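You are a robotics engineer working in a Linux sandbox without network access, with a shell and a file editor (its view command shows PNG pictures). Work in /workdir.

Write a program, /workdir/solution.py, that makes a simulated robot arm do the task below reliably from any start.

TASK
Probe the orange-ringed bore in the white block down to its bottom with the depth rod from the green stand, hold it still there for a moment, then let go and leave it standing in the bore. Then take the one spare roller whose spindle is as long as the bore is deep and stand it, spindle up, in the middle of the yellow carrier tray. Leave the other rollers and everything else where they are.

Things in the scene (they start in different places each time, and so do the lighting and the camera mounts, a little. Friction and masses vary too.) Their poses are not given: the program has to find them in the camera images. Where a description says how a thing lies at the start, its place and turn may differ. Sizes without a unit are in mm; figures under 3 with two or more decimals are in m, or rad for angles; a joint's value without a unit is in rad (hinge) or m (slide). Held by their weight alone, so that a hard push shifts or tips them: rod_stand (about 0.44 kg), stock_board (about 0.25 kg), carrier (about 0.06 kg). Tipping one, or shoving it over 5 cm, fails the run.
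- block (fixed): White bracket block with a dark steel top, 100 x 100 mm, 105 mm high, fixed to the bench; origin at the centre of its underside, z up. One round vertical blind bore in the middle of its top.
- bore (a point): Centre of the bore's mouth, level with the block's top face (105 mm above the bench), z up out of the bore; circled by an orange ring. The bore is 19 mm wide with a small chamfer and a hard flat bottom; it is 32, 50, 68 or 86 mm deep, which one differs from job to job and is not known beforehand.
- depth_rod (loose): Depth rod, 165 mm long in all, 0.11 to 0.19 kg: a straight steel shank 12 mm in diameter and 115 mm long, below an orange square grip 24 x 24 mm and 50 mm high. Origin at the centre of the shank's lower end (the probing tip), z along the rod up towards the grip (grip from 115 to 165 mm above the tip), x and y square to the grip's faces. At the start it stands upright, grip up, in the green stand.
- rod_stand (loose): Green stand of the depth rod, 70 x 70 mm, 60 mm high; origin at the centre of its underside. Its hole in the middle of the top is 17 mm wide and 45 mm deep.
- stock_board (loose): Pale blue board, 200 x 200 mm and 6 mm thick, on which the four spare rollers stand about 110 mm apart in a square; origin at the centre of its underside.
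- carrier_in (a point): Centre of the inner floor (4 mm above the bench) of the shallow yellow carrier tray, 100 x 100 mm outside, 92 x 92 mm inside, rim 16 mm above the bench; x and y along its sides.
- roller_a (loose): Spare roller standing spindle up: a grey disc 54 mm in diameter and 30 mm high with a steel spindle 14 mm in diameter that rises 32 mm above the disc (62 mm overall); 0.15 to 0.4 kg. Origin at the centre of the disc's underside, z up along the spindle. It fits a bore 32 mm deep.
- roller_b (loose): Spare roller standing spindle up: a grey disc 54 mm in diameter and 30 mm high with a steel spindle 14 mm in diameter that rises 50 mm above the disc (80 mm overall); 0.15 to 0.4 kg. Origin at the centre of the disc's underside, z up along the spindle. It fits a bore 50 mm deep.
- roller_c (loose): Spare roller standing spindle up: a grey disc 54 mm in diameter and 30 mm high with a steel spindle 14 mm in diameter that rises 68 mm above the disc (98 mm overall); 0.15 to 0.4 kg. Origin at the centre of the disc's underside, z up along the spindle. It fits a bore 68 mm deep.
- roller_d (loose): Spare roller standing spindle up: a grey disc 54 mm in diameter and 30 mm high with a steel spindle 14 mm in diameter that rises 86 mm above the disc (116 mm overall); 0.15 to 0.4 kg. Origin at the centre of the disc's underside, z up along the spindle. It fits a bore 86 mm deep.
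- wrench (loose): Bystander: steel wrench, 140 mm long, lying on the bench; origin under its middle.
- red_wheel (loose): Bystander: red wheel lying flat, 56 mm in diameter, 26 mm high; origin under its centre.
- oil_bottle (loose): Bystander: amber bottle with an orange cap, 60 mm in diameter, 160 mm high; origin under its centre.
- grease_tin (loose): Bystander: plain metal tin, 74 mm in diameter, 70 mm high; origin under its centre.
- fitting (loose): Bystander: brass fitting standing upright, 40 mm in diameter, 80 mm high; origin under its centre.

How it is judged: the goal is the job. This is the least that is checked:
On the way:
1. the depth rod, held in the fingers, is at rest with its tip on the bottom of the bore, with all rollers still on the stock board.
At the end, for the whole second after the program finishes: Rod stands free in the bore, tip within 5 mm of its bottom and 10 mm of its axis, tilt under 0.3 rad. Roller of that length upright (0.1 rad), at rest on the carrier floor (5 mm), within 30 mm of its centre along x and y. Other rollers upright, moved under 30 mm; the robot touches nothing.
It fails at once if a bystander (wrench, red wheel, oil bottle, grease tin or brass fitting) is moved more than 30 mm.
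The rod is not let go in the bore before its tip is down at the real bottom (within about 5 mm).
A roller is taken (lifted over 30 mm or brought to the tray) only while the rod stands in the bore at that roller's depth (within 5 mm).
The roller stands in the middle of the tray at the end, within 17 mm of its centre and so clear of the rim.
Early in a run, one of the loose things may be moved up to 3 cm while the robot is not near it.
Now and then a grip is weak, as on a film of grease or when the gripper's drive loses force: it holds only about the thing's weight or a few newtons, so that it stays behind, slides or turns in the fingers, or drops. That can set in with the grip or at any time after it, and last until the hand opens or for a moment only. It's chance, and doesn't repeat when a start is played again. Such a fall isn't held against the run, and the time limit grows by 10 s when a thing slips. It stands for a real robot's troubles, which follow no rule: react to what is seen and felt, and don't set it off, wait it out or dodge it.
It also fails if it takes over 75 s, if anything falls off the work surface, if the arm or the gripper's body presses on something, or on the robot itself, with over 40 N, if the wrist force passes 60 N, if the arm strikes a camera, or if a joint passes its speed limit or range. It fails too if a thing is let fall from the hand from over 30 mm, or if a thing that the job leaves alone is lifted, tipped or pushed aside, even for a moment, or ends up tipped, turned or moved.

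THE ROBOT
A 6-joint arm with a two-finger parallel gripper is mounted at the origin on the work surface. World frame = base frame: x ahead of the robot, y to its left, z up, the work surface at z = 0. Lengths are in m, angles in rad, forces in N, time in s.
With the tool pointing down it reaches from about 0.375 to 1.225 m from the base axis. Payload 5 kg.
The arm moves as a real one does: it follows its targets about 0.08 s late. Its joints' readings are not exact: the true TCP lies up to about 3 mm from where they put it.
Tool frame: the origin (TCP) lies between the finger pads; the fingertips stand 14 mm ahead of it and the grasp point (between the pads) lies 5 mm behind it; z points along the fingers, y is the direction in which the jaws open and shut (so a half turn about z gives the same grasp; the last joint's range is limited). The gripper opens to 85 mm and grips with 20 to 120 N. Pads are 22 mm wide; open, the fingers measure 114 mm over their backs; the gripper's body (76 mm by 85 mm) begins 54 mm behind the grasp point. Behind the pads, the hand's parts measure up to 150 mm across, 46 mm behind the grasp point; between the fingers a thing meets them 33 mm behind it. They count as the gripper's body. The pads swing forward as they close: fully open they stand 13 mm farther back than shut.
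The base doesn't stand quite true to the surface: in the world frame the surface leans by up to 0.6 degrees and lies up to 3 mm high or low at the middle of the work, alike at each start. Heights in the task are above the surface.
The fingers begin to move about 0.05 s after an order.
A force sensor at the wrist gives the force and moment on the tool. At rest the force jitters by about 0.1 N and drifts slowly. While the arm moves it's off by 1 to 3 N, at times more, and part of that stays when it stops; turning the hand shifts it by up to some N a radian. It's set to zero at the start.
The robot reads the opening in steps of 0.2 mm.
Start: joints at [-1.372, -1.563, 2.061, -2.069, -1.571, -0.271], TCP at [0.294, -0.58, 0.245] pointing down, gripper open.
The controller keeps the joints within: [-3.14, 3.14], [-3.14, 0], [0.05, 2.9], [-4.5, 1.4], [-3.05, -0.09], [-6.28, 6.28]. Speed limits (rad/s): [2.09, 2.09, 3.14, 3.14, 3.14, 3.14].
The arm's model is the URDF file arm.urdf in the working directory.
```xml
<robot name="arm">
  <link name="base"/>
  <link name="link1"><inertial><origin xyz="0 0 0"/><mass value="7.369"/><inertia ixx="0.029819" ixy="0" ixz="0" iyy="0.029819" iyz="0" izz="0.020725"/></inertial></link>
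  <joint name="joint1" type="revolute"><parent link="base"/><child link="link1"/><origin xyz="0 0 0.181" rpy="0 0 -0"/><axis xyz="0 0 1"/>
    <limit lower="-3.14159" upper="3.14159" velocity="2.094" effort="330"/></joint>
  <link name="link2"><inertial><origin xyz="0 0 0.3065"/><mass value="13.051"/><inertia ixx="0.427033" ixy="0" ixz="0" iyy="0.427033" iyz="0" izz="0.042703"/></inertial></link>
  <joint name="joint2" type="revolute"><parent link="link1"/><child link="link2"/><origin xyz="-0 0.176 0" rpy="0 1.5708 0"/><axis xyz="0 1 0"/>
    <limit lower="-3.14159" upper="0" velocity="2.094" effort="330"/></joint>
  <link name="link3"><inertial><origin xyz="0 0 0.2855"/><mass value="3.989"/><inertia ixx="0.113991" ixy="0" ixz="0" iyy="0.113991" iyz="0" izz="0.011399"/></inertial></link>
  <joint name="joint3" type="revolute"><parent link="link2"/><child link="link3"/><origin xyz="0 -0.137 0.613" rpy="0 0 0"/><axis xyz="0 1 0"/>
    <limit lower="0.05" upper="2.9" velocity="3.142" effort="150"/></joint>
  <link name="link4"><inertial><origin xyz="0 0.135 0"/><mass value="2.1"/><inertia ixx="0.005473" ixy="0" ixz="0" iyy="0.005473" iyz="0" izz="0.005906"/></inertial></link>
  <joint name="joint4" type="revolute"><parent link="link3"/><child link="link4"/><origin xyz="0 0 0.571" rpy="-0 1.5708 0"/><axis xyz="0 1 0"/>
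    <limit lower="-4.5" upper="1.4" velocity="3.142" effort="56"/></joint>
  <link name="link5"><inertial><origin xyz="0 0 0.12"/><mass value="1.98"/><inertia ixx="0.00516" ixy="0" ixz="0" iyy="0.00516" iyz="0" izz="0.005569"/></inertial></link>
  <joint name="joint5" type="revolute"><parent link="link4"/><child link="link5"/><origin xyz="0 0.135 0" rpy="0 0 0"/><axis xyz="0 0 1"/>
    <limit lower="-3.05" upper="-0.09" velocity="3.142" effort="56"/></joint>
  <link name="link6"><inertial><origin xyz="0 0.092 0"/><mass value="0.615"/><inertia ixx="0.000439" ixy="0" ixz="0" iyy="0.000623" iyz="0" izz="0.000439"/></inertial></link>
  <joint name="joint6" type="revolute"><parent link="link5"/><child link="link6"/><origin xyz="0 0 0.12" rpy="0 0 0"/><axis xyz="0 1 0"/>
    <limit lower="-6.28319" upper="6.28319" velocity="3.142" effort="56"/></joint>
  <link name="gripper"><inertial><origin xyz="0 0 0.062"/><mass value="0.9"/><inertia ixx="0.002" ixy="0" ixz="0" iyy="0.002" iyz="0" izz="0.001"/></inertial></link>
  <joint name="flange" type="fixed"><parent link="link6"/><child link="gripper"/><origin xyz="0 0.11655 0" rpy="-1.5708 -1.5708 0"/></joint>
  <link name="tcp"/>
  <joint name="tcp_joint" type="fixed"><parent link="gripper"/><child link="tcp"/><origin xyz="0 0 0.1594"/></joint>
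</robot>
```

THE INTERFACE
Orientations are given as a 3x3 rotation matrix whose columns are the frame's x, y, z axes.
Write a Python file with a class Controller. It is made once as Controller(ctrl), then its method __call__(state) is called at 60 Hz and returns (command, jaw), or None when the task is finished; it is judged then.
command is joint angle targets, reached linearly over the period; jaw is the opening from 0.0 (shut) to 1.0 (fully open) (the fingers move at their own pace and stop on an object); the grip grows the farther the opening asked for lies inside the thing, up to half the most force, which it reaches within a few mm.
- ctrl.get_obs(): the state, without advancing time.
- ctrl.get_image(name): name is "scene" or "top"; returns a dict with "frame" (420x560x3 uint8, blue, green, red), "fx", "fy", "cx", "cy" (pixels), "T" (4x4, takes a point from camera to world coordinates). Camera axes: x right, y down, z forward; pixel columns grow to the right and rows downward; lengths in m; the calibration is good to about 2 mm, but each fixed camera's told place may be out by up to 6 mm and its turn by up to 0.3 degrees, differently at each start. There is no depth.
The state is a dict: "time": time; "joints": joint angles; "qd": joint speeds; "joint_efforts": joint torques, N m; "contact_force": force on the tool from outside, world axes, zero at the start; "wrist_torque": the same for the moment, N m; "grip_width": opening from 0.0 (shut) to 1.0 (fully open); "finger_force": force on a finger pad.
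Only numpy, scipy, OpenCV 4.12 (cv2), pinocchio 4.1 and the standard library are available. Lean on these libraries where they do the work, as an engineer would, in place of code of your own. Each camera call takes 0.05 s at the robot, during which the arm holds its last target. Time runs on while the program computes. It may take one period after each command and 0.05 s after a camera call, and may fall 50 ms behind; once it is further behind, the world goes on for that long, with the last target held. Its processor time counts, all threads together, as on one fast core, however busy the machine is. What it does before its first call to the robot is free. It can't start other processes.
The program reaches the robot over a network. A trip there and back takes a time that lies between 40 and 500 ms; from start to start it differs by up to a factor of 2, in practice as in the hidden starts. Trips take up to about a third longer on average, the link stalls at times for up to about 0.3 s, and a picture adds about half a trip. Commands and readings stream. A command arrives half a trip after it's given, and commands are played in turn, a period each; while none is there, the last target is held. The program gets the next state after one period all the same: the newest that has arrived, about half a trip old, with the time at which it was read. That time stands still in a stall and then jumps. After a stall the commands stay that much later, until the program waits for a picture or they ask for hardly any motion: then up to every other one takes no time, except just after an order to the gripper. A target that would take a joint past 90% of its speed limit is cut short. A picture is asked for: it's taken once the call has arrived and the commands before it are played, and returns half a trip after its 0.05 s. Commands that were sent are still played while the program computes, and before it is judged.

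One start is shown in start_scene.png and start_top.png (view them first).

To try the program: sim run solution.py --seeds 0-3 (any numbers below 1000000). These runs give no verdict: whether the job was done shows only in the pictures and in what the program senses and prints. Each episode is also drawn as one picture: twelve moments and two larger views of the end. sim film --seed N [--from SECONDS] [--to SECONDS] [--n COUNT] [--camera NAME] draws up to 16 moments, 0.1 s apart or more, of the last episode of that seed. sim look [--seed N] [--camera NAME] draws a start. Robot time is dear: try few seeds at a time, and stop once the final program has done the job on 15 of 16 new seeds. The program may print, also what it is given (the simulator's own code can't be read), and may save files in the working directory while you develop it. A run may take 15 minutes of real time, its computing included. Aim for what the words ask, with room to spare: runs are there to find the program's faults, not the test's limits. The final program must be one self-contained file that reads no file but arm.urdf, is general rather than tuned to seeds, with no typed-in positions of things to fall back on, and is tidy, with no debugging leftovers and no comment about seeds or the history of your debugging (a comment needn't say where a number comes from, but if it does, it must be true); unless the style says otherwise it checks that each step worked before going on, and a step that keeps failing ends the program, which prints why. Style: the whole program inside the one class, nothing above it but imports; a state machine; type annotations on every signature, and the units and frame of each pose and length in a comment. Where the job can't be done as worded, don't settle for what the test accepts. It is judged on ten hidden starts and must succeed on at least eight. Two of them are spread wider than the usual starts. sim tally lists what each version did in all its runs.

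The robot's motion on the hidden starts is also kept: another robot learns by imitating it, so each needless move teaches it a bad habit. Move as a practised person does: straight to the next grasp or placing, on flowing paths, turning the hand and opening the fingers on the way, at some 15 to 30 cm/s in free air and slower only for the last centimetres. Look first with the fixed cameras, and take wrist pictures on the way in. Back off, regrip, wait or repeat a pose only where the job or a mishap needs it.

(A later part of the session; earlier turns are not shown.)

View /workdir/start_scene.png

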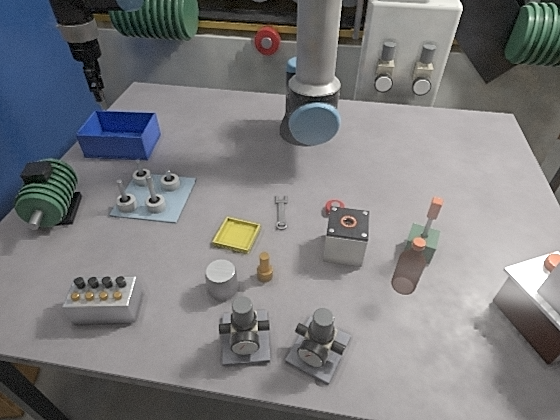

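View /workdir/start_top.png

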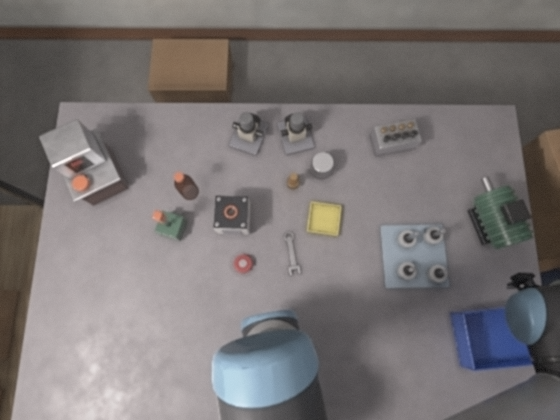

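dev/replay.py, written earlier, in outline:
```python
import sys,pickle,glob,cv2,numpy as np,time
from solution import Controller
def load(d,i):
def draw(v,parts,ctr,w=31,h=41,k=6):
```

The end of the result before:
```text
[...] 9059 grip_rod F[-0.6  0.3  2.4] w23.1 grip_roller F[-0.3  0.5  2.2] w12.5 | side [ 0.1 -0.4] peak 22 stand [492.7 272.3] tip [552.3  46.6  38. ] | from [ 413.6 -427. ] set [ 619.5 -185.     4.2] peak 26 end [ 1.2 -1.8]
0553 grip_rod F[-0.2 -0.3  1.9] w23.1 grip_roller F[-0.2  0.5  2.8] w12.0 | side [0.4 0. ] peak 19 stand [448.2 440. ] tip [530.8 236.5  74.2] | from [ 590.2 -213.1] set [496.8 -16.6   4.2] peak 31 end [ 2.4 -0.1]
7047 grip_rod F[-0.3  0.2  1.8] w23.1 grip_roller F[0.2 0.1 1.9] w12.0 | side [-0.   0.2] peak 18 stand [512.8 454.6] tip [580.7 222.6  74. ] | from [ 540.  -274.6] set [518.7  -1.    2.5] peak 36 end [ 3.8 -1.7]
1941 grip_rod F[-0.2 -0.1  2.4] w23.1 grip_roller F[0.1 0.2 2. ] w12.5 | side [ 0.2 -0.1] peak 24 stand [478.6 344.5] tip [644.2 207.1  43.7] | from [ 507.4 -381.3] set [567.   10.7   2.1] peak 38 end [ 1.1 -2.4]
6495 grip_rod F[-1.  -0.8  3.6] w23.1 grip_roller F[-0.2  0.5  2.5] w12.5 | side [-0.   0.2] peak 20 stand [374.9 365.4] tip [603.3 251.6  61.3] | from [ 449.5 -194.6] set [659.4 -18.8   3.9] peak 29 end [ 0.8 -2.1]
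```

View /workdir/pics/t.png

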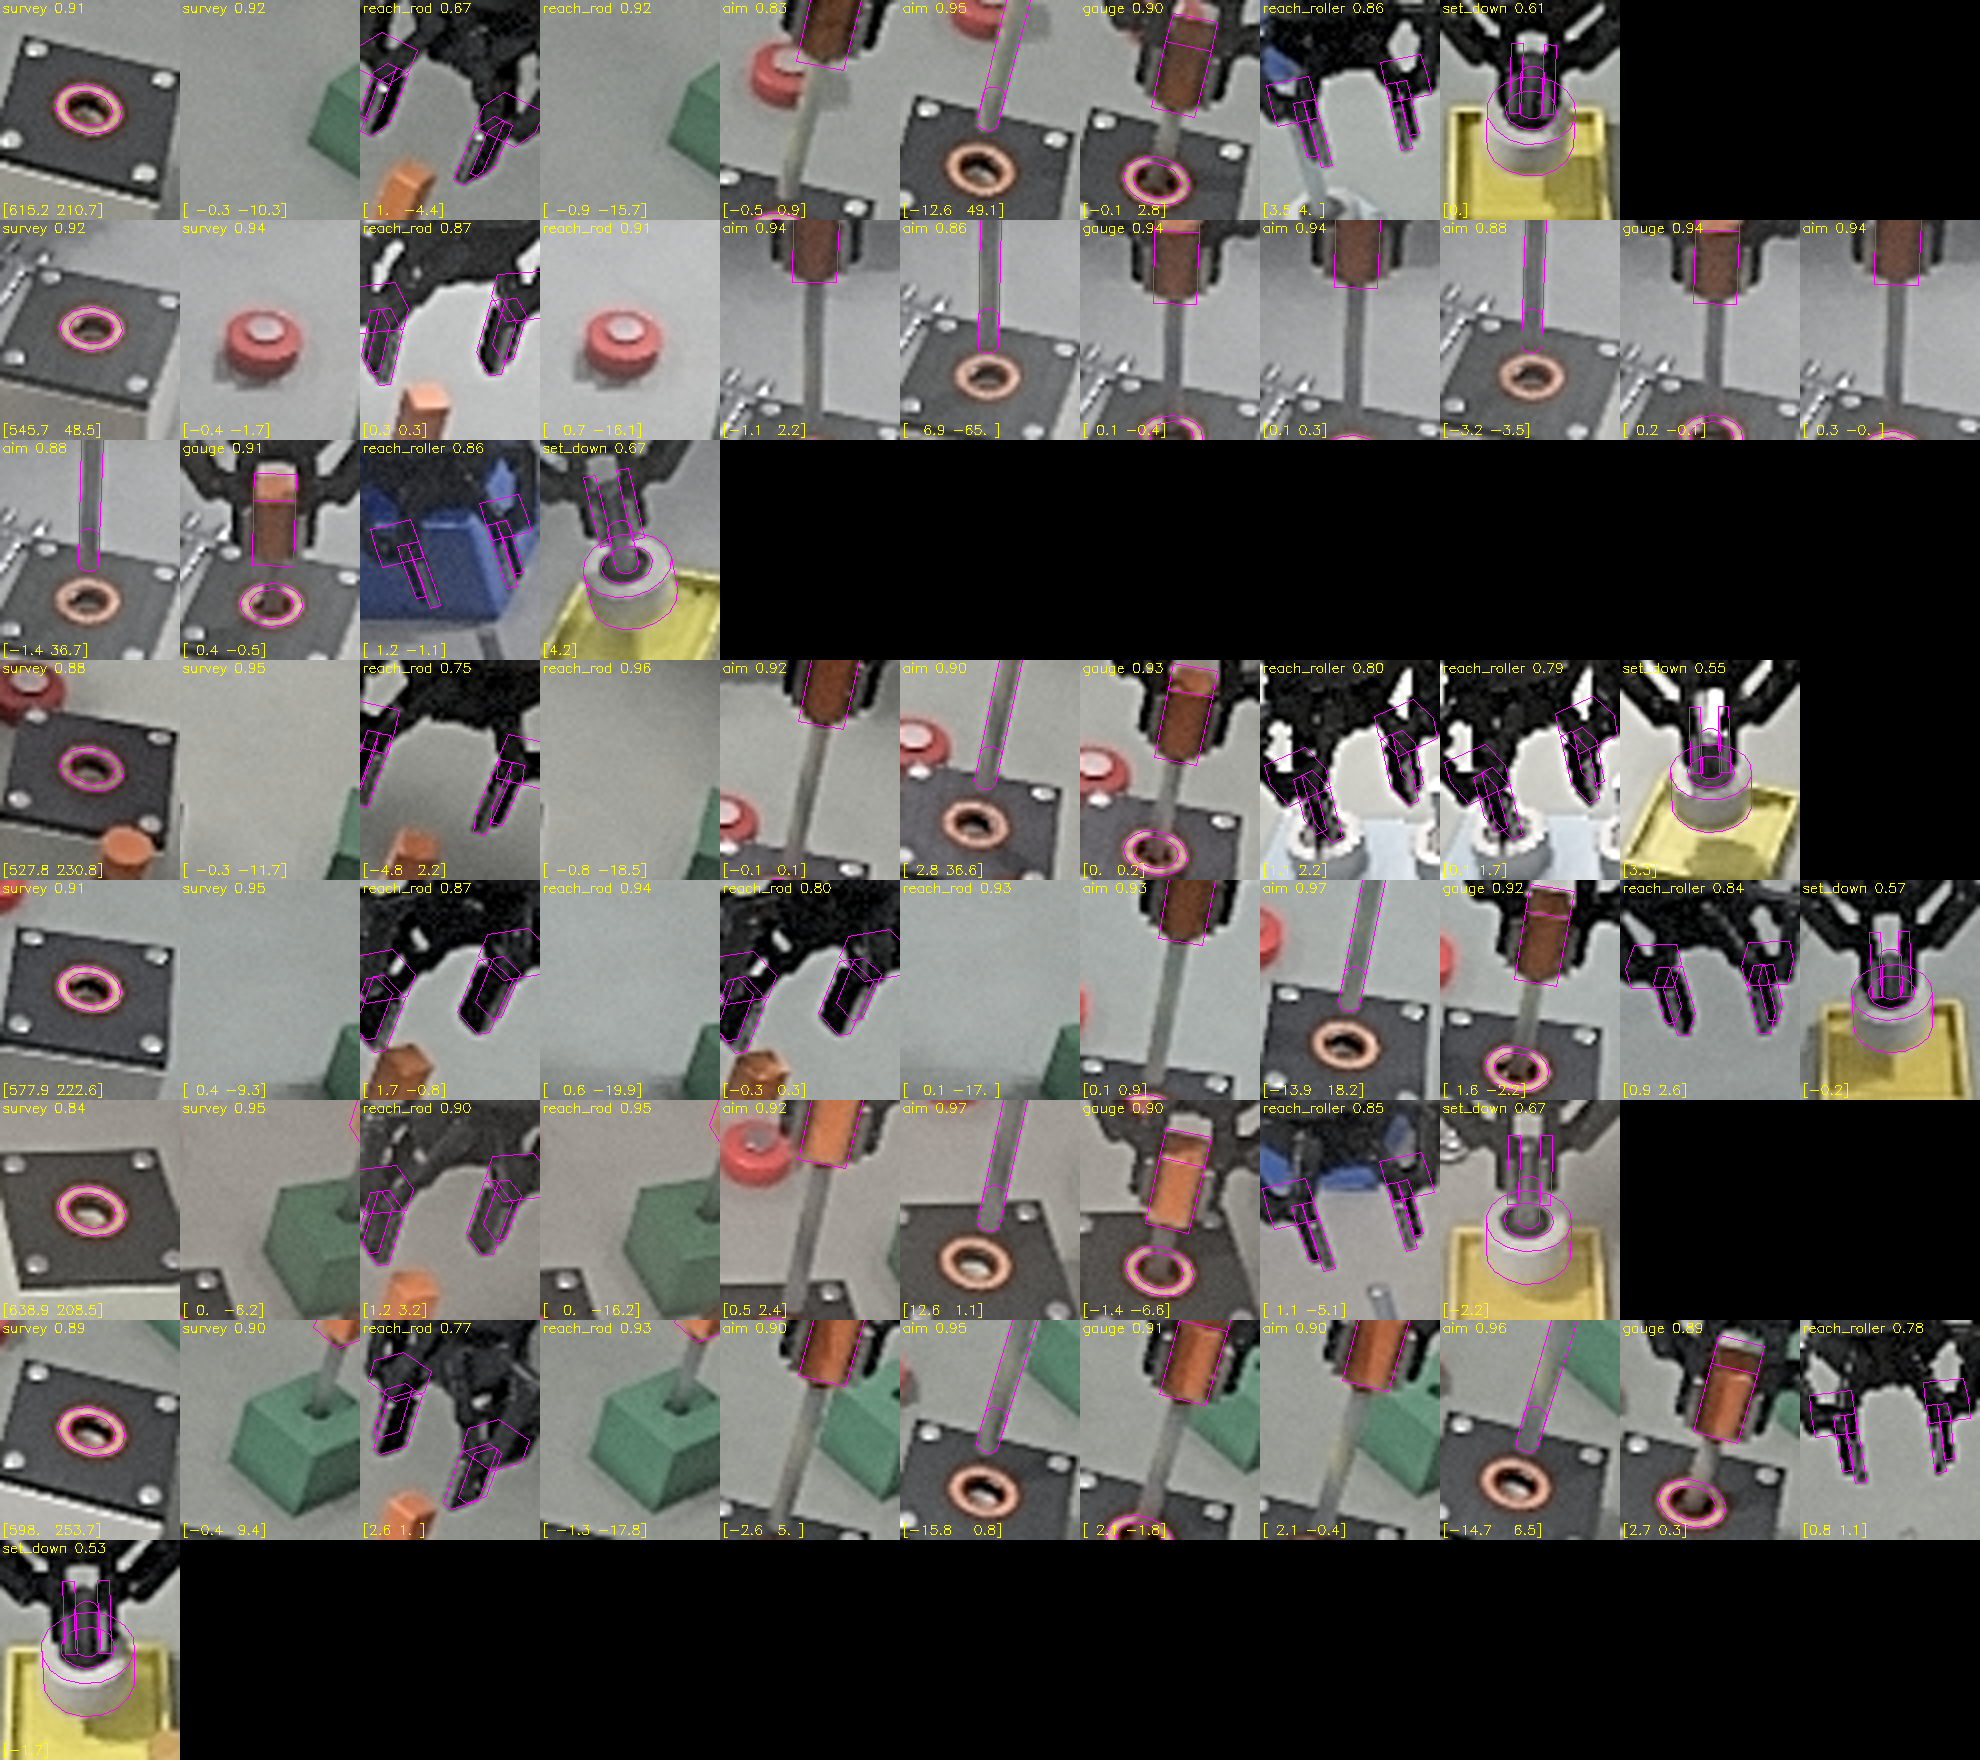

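```bash
cd /workdir; cat > dev/t10.py <<'E'
import sys; sys.path.insert(0,'dev')
from replay import *
rows=[]
for f in sorted(glob.glob('data/run_*'))[-int(sys.argv[1]):]:
    d=pickle.load(open(f,'rb')); S=[s['state'] for s in d['shots']]
    if 'aim' not in S: continue
    c,v=load(d,S.index('aim')); rod=c._measured_pose()*c.held; tip=rod.translation
    a=draw(v,[c._cylinder(rod,.006,0,.115),c._cylinder(c._upright(c.bore),.019,0.)],tip,21,35,9); b=draw(v,[],tip,21,35,9); e=draw(c.empty['scene'],[],tip,21,35,9)
    g=rod.act(np.array([0,0,.14])); rows.append(np.vstack([a,b,e,draw(v,c._grip_parts(rod),g,21,35,9)]))
cv2.imwrite('pics/t.png',np.hstack(rows))
E
python3 dev/t10.py 8
cat > dev/tr.py <<'E'
import sys,pickle,glob,numpy as np
np.set_printoptions(precision=1,suppress=True,linewidth=200)
d=pickle.load(open(glob.glob(f'data/run_*{sys.argv[1]}.pkl')[0],'rb')); a,b,n=map(float,sys.argv[2:5])
for i,(s,r,T,M,op,h) in enumerate(d['log']):
    if a<r['time']<b and i%n==0: print(s,round(r['time'],2),M[:3,3]*1e3,r['contact_force'],round(r['grip_width']*85,1),round(r['finger_force'],1))
E
python3 dev/tr.py 0553 18.5 19.8 4; echo; python3 dev/tr.py 7047 6.1 7.7 4; echo; python3 dev/tr.py 1941 6 15.6 12
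```

View /workdir/pics/t.png

```text
grip_roller 18.52 [ 587.  -213.2   55.9] [0.7 0.6 0.1] 43.6 0.0
grip_roller 18.59 [ 587.  -213.3   56. ] [0.8 0.8 0.1] 34.2 0.0
grip_roller 18.66 [ 587.  -213.3   56. ] [0.8 0.8 0.1] 24.3 0.0
grip_roller 18.73 [ 587.  -213.3   56. ] [-0.9  2.2  2. ] 14.5 0.9
grip_roller 18.79 [ 587.2 -213.4   56.1] [0.3 1.5 3.3] 12.0 58.4
carry_roller 18.86 [ 587.2 -213.4   56.1] [0.4 1.4 2.8] 12.0 58.4
carry_roller 18.93 [ 587.2 -213.4   56.1] [0.4 1.3 2.8] 12.0 58.4
carry_roller 18.99 [ 587.1 -213.3   56.2] [ 1.2  0.6 -1.1] 12.0 58.2
carry_roller 19.06 [ 586.9 -213.2   56.8] [ 1.1  0.7 -1.4] 13.5 10.2
carry_roller 19.12 [ 586.8 -213.2   59.6] [ 0.3  0.2 -1.4] 13.5 7.6
carry_roller 19.19 [ 586.8 -213.1   65.6] [ 1.2  1.3 -0.7] 13.5 6.1
carry_roller 19.26 [ 586.8 -213.1   75.1] [-0.3  0.4 -0.9] 13.5 3.5
carry_roller 19.32 [ 586.8 -213.1   87.1] [1.3 1.7 0.1] 9.6 0.0
carry_roller 19.39 [ 587.  -213.2  100.3] [ 0.2  1.  -0.3] 0.5 0.0
carry_roller 19.46 [ 587.  -213.3  113.7] [-0.7  1.1  0.4] 0.0 0.0
carry_roller 19.52 [ 587.1 -213.1  125.2] [ 0.2 -0.   2. ] 0.0 0.0
find_roller 19.59 [ 586.9 -212.5  132.5] [0.8 0.3 1.5] 0.0 0.0
find_roller 19.66 [ 586.6 -211.9  135.6] [0.9 0.6 1.1] 0.0 0.0
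find_roller 19.73 [ 586.4 -211.7  135.9] [0.8 0.3 0. ] 5.8 0.0
find_roller 19.79 [ 586.2 -211.6  136. ] [ 0.9  0.4 -0.3] 15.7 0.0

grip_rod 6.12 [512.2 454.6 149.9] [ 1.1 -0.6  0.2] 59.5 0.0
grip_rod 6.17 [512.2 454.6 150. ] [ 1.  -0.4  0.3] 51.8 0.0
grip_rod 6.24 [512.2 454.6 150. ] [ 1.  -0.5  0.3] 41.9 0.0
grip_rod 6.32 [512.2 454.6 150. ] [ 0.6 -0.3  0.7] 30.6 0.2
grip_rod 6.38 [512.3 454.7 150.1] [ 1.3 -0.3  2.4] 23.1 59.4
carry_rod 6.44 [512.3 454.7 150.2] [ 0.8 -0.   2.5] 23.1 59.3
carry_rod 6.52 [512.3 454.7 150.2] [0.7 0.1 2.3] 23.1 59.3
carry_rod 6.58 [512.2 454.8 150.2] [ 1.5 -2.6  0.5] 23.1 59.2
carry_rod 6.65 [512.1 454.5 150.4] [ 0.8 -0.8 -1.8] 23.6 17.8
carry_rod 6.71 [512.  454.5 151.8] [ 0.5 -1.  -1.8] 23.8 6.4
carry_rod 6.78 [511.9 454.4 156.9] [ 2.1 -1.3 -2.1] 23.8 5.3
carry_rod 6.85 [511.9 454.4 165. ] [ 0.8 -1.4 -1.6] 23.8 4.1
carry_rod 6.92 [512.  454.5 176.3] [ 0.1 -0.8 -1.4] 23.8 2.8
carry_rod 6.98 [512.1 454.5 189.2] [ 1.1 -2.2 -1.6] 23.6 4.8
carry_rod 7.05 [512.2 454.6 202.7] [ 2.2 -3.5  0.2] 14.7 0.0
carry_rod 7.12 [512.2 454.6 216.1] [ 0.3 -1.2 -0.2] 4.1 0.0
carry_rod 7.18 [512.3 454.6 229.4] [ 1.  -0.4  1.5] 0.0 0.0
carry_rod 7.25 [512.4 454.7 240.8] [-0.4 -0.6  2.3] 0.0 0.0
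carry_rod 7.32 [512.6 454.7 248.1] [ 0.6 -1.3  1.3] 0.0 0.0
carry_rod 7.38 [512.6 454.6 251. ] [ 1.4 -1.4  1.5] 0.0 0.0
carry_rod 7.44 [512.4 454.6 251.2] [ 1.2 -1.1  0.3] 5.8 0.0
carry_rod 7.51 [512.3 454.5 251. ] [ 1.2 -0.8  0.5] 15.7 0.0
carry_rod 7.58 [512.2 454.5 250.8] [ 1.2 -1.   0.3] 27.0 0.0
reach_rod 7.65 [512.2 454.5 250.8] [ 1.3 -0.9  0.4] 36.9 0.0

grip_rod 6.14 [478.6 344.5 150. ] [ 0.3 -0.2 -0.1] 25.5 0.0
carry_rod 6.34 [478.7 344.5 150.2] [ 0.1 -0.   2.2] 23.1 59.2
carry_rod 6.54 [478.4 344.4 151.5] [ 0.6  0.9 -2.9] 23.1 58.8
carry_rod 6.74 [478.3 344.3 173.2] [ 0.6  1.2 -2.2] 23.1 58.9
carry_rod 6.94 [478.5 344.4 212.7] [-0.8  0.1 -2.8] 23.1 58.9
carry_rod 7.14 [478.8 344.3 252.5] [ 1.2  1.1 -1.3] 23.1 58.9
carry_rod 7.34 [491.6 333.8 281.1] [-2.3  2.5  0.8] 23.1 58.9
carry_rod 7.54 [529.9 301.6 285.1] [-0.   0.2 -0.5] 23.1 59.0
carry_rod 7.74 [572.8 265.5 284.9] [ 0.4  0.4 -2.3] 23.1 58.9
carry_rod 7.94 [615.  230.2 284.5] [ 1.6 -0.1 -1.7] 23.1 58.9
carry_rod 8.14 [639.7 209.5 276.5] [ 2.4  0.1 -1.6] 23.1 58.9
probe 8.55 [641.6 207.9 269.8] [-0.3  0.4 -1.4] 23.6 16.1
probe 8.75 [641.6 207.9 269.8] [-0.3  0.4 -1.1] 23.1 62.8
probe 8.95 [642.1 207.4 266.2] [ 0.2  0.6 -1.3] 23.1 62.8
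probe 9.15 [643.  206.  254.5] [ 0.5  0.5 -2.7] 23.1 62.8
probe 9.35 [643.5 205.3 247.4] [-0.2  0.4 -2.3] 23.1 62.8
probe 9.55 [643.6 205.3 244.9] [-0.6  1.2 -1.4] 23.1 63.1
probe 9.75 [643.5 205.3 242.5] [-0.9  1.2 -1.2] 23.1 63.1
probe 9.95 [643.5 205.3 240.1] [-0.9  0.9 -1.9] 23.1 63.1
probe 10.15 [643.5 205.3 237.7] [-0.5  0.7 -1.4] 23.1 63.1
probe 10.35 [643.5 205.3 235.3] [-0.6  0.6 -1.8] 23.1 63.1
probe 10.55 [643.5 205.3 232.9] [-0.5  0.9 -1. ] 23.1 63.1
probe 10.75 [643.6 205.3 230.5] [-0.3  1.1 -1.8] 23.1 63.1
probe 10.95 [643.6 205.3 228.1] [-0.   1.4 -1.1] 23.1 63.1
probe 11.15 [643.6 205.3 225.7] [-0.8  0.7 -1.3] 23.1 63.1
probe 11.35 [643.6 205.3 223.3] [-0.1  0.7 -1.4] 23.1 63.1
probe 11.55 [643.6 205.3 220.9] [-0.8  0.4 -1.3] 23.1 63.1
probe 11.75 [643.6 205.3 218.5] [-0.4  0.4 -1.5] 23.1 63.1
probe 11.95 [643.6 205.3 216.1] [-0.4  1.  -1.7] 23.1 63.1
probe 12.15 [643.6 205.3 213.7] [-0.5  0.9 -1.3] 23.1 63.1
probe 12.35 [643.6 205.3 211.3] [-0.4  0.9 -1.3] 23.1 63.1
probe 12.55 [643.6 205.3 208.9] [ 0.2  0.6 -2.1] 23.1 63.1
probe 12.75 [643.6 205.3 206.5] [ 0.1  1.1 -1.5] 23.1 63.1
probe 12.95 [643.6 205.3 204.1] [-0.8  1.  -1. ] 23.1 63.1
probe 13.15 [643.6 205.3 201.7] [-0.2  1.2 -1.4] 23.1 63.1
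probe 13.35 [643.6 205.3 199.3] [-0.5  0.8 -1.6] 23.1 63.1
probe 13.55 [643.6 205.3 196.9] [-0.3  0.4 -1.8] 23.1 63.1
probe 13.75 [643.6 205.3 194.5] [-0.3  0.1 -1.6] 23.1 63.1
probe 13.95 [643.6 205.3 192.1] [-0.2  0.7 -1.6] 23.1 63.1
probe 14.15 [643.6 205.3 189.7] [ 0.2  0.6 -1.6] 23.1 63.0
probe 14.35 [643.6 205.3 187.3] [ 0.2  0.7 -1.8] 23.1 63.0
probe 14.55 [643.6 205.3 184.9] [-0.5  0.3 -2.2] 23.1 63.0
probe 14.75 [643.6 205.3 182.5] [-0.2  0.1 -1.4] 23.1 63.0
probe 14.95 [643.6 205.3 180.1] [-0.6  0.4 -1.1] 23.1 63.0
probe 15.15 [644.1 205.3 178.5] [-2.8 -0.8 16.7] 23.1 65.5
probe 15.35 [643.9 205.3 178.7] [-0.9  0.4  4.4] 23.1 63.8
gauge 15.55 [643.9 205.3 178.7] [-0.8  0.4  5. ] 23.1 63.9
```

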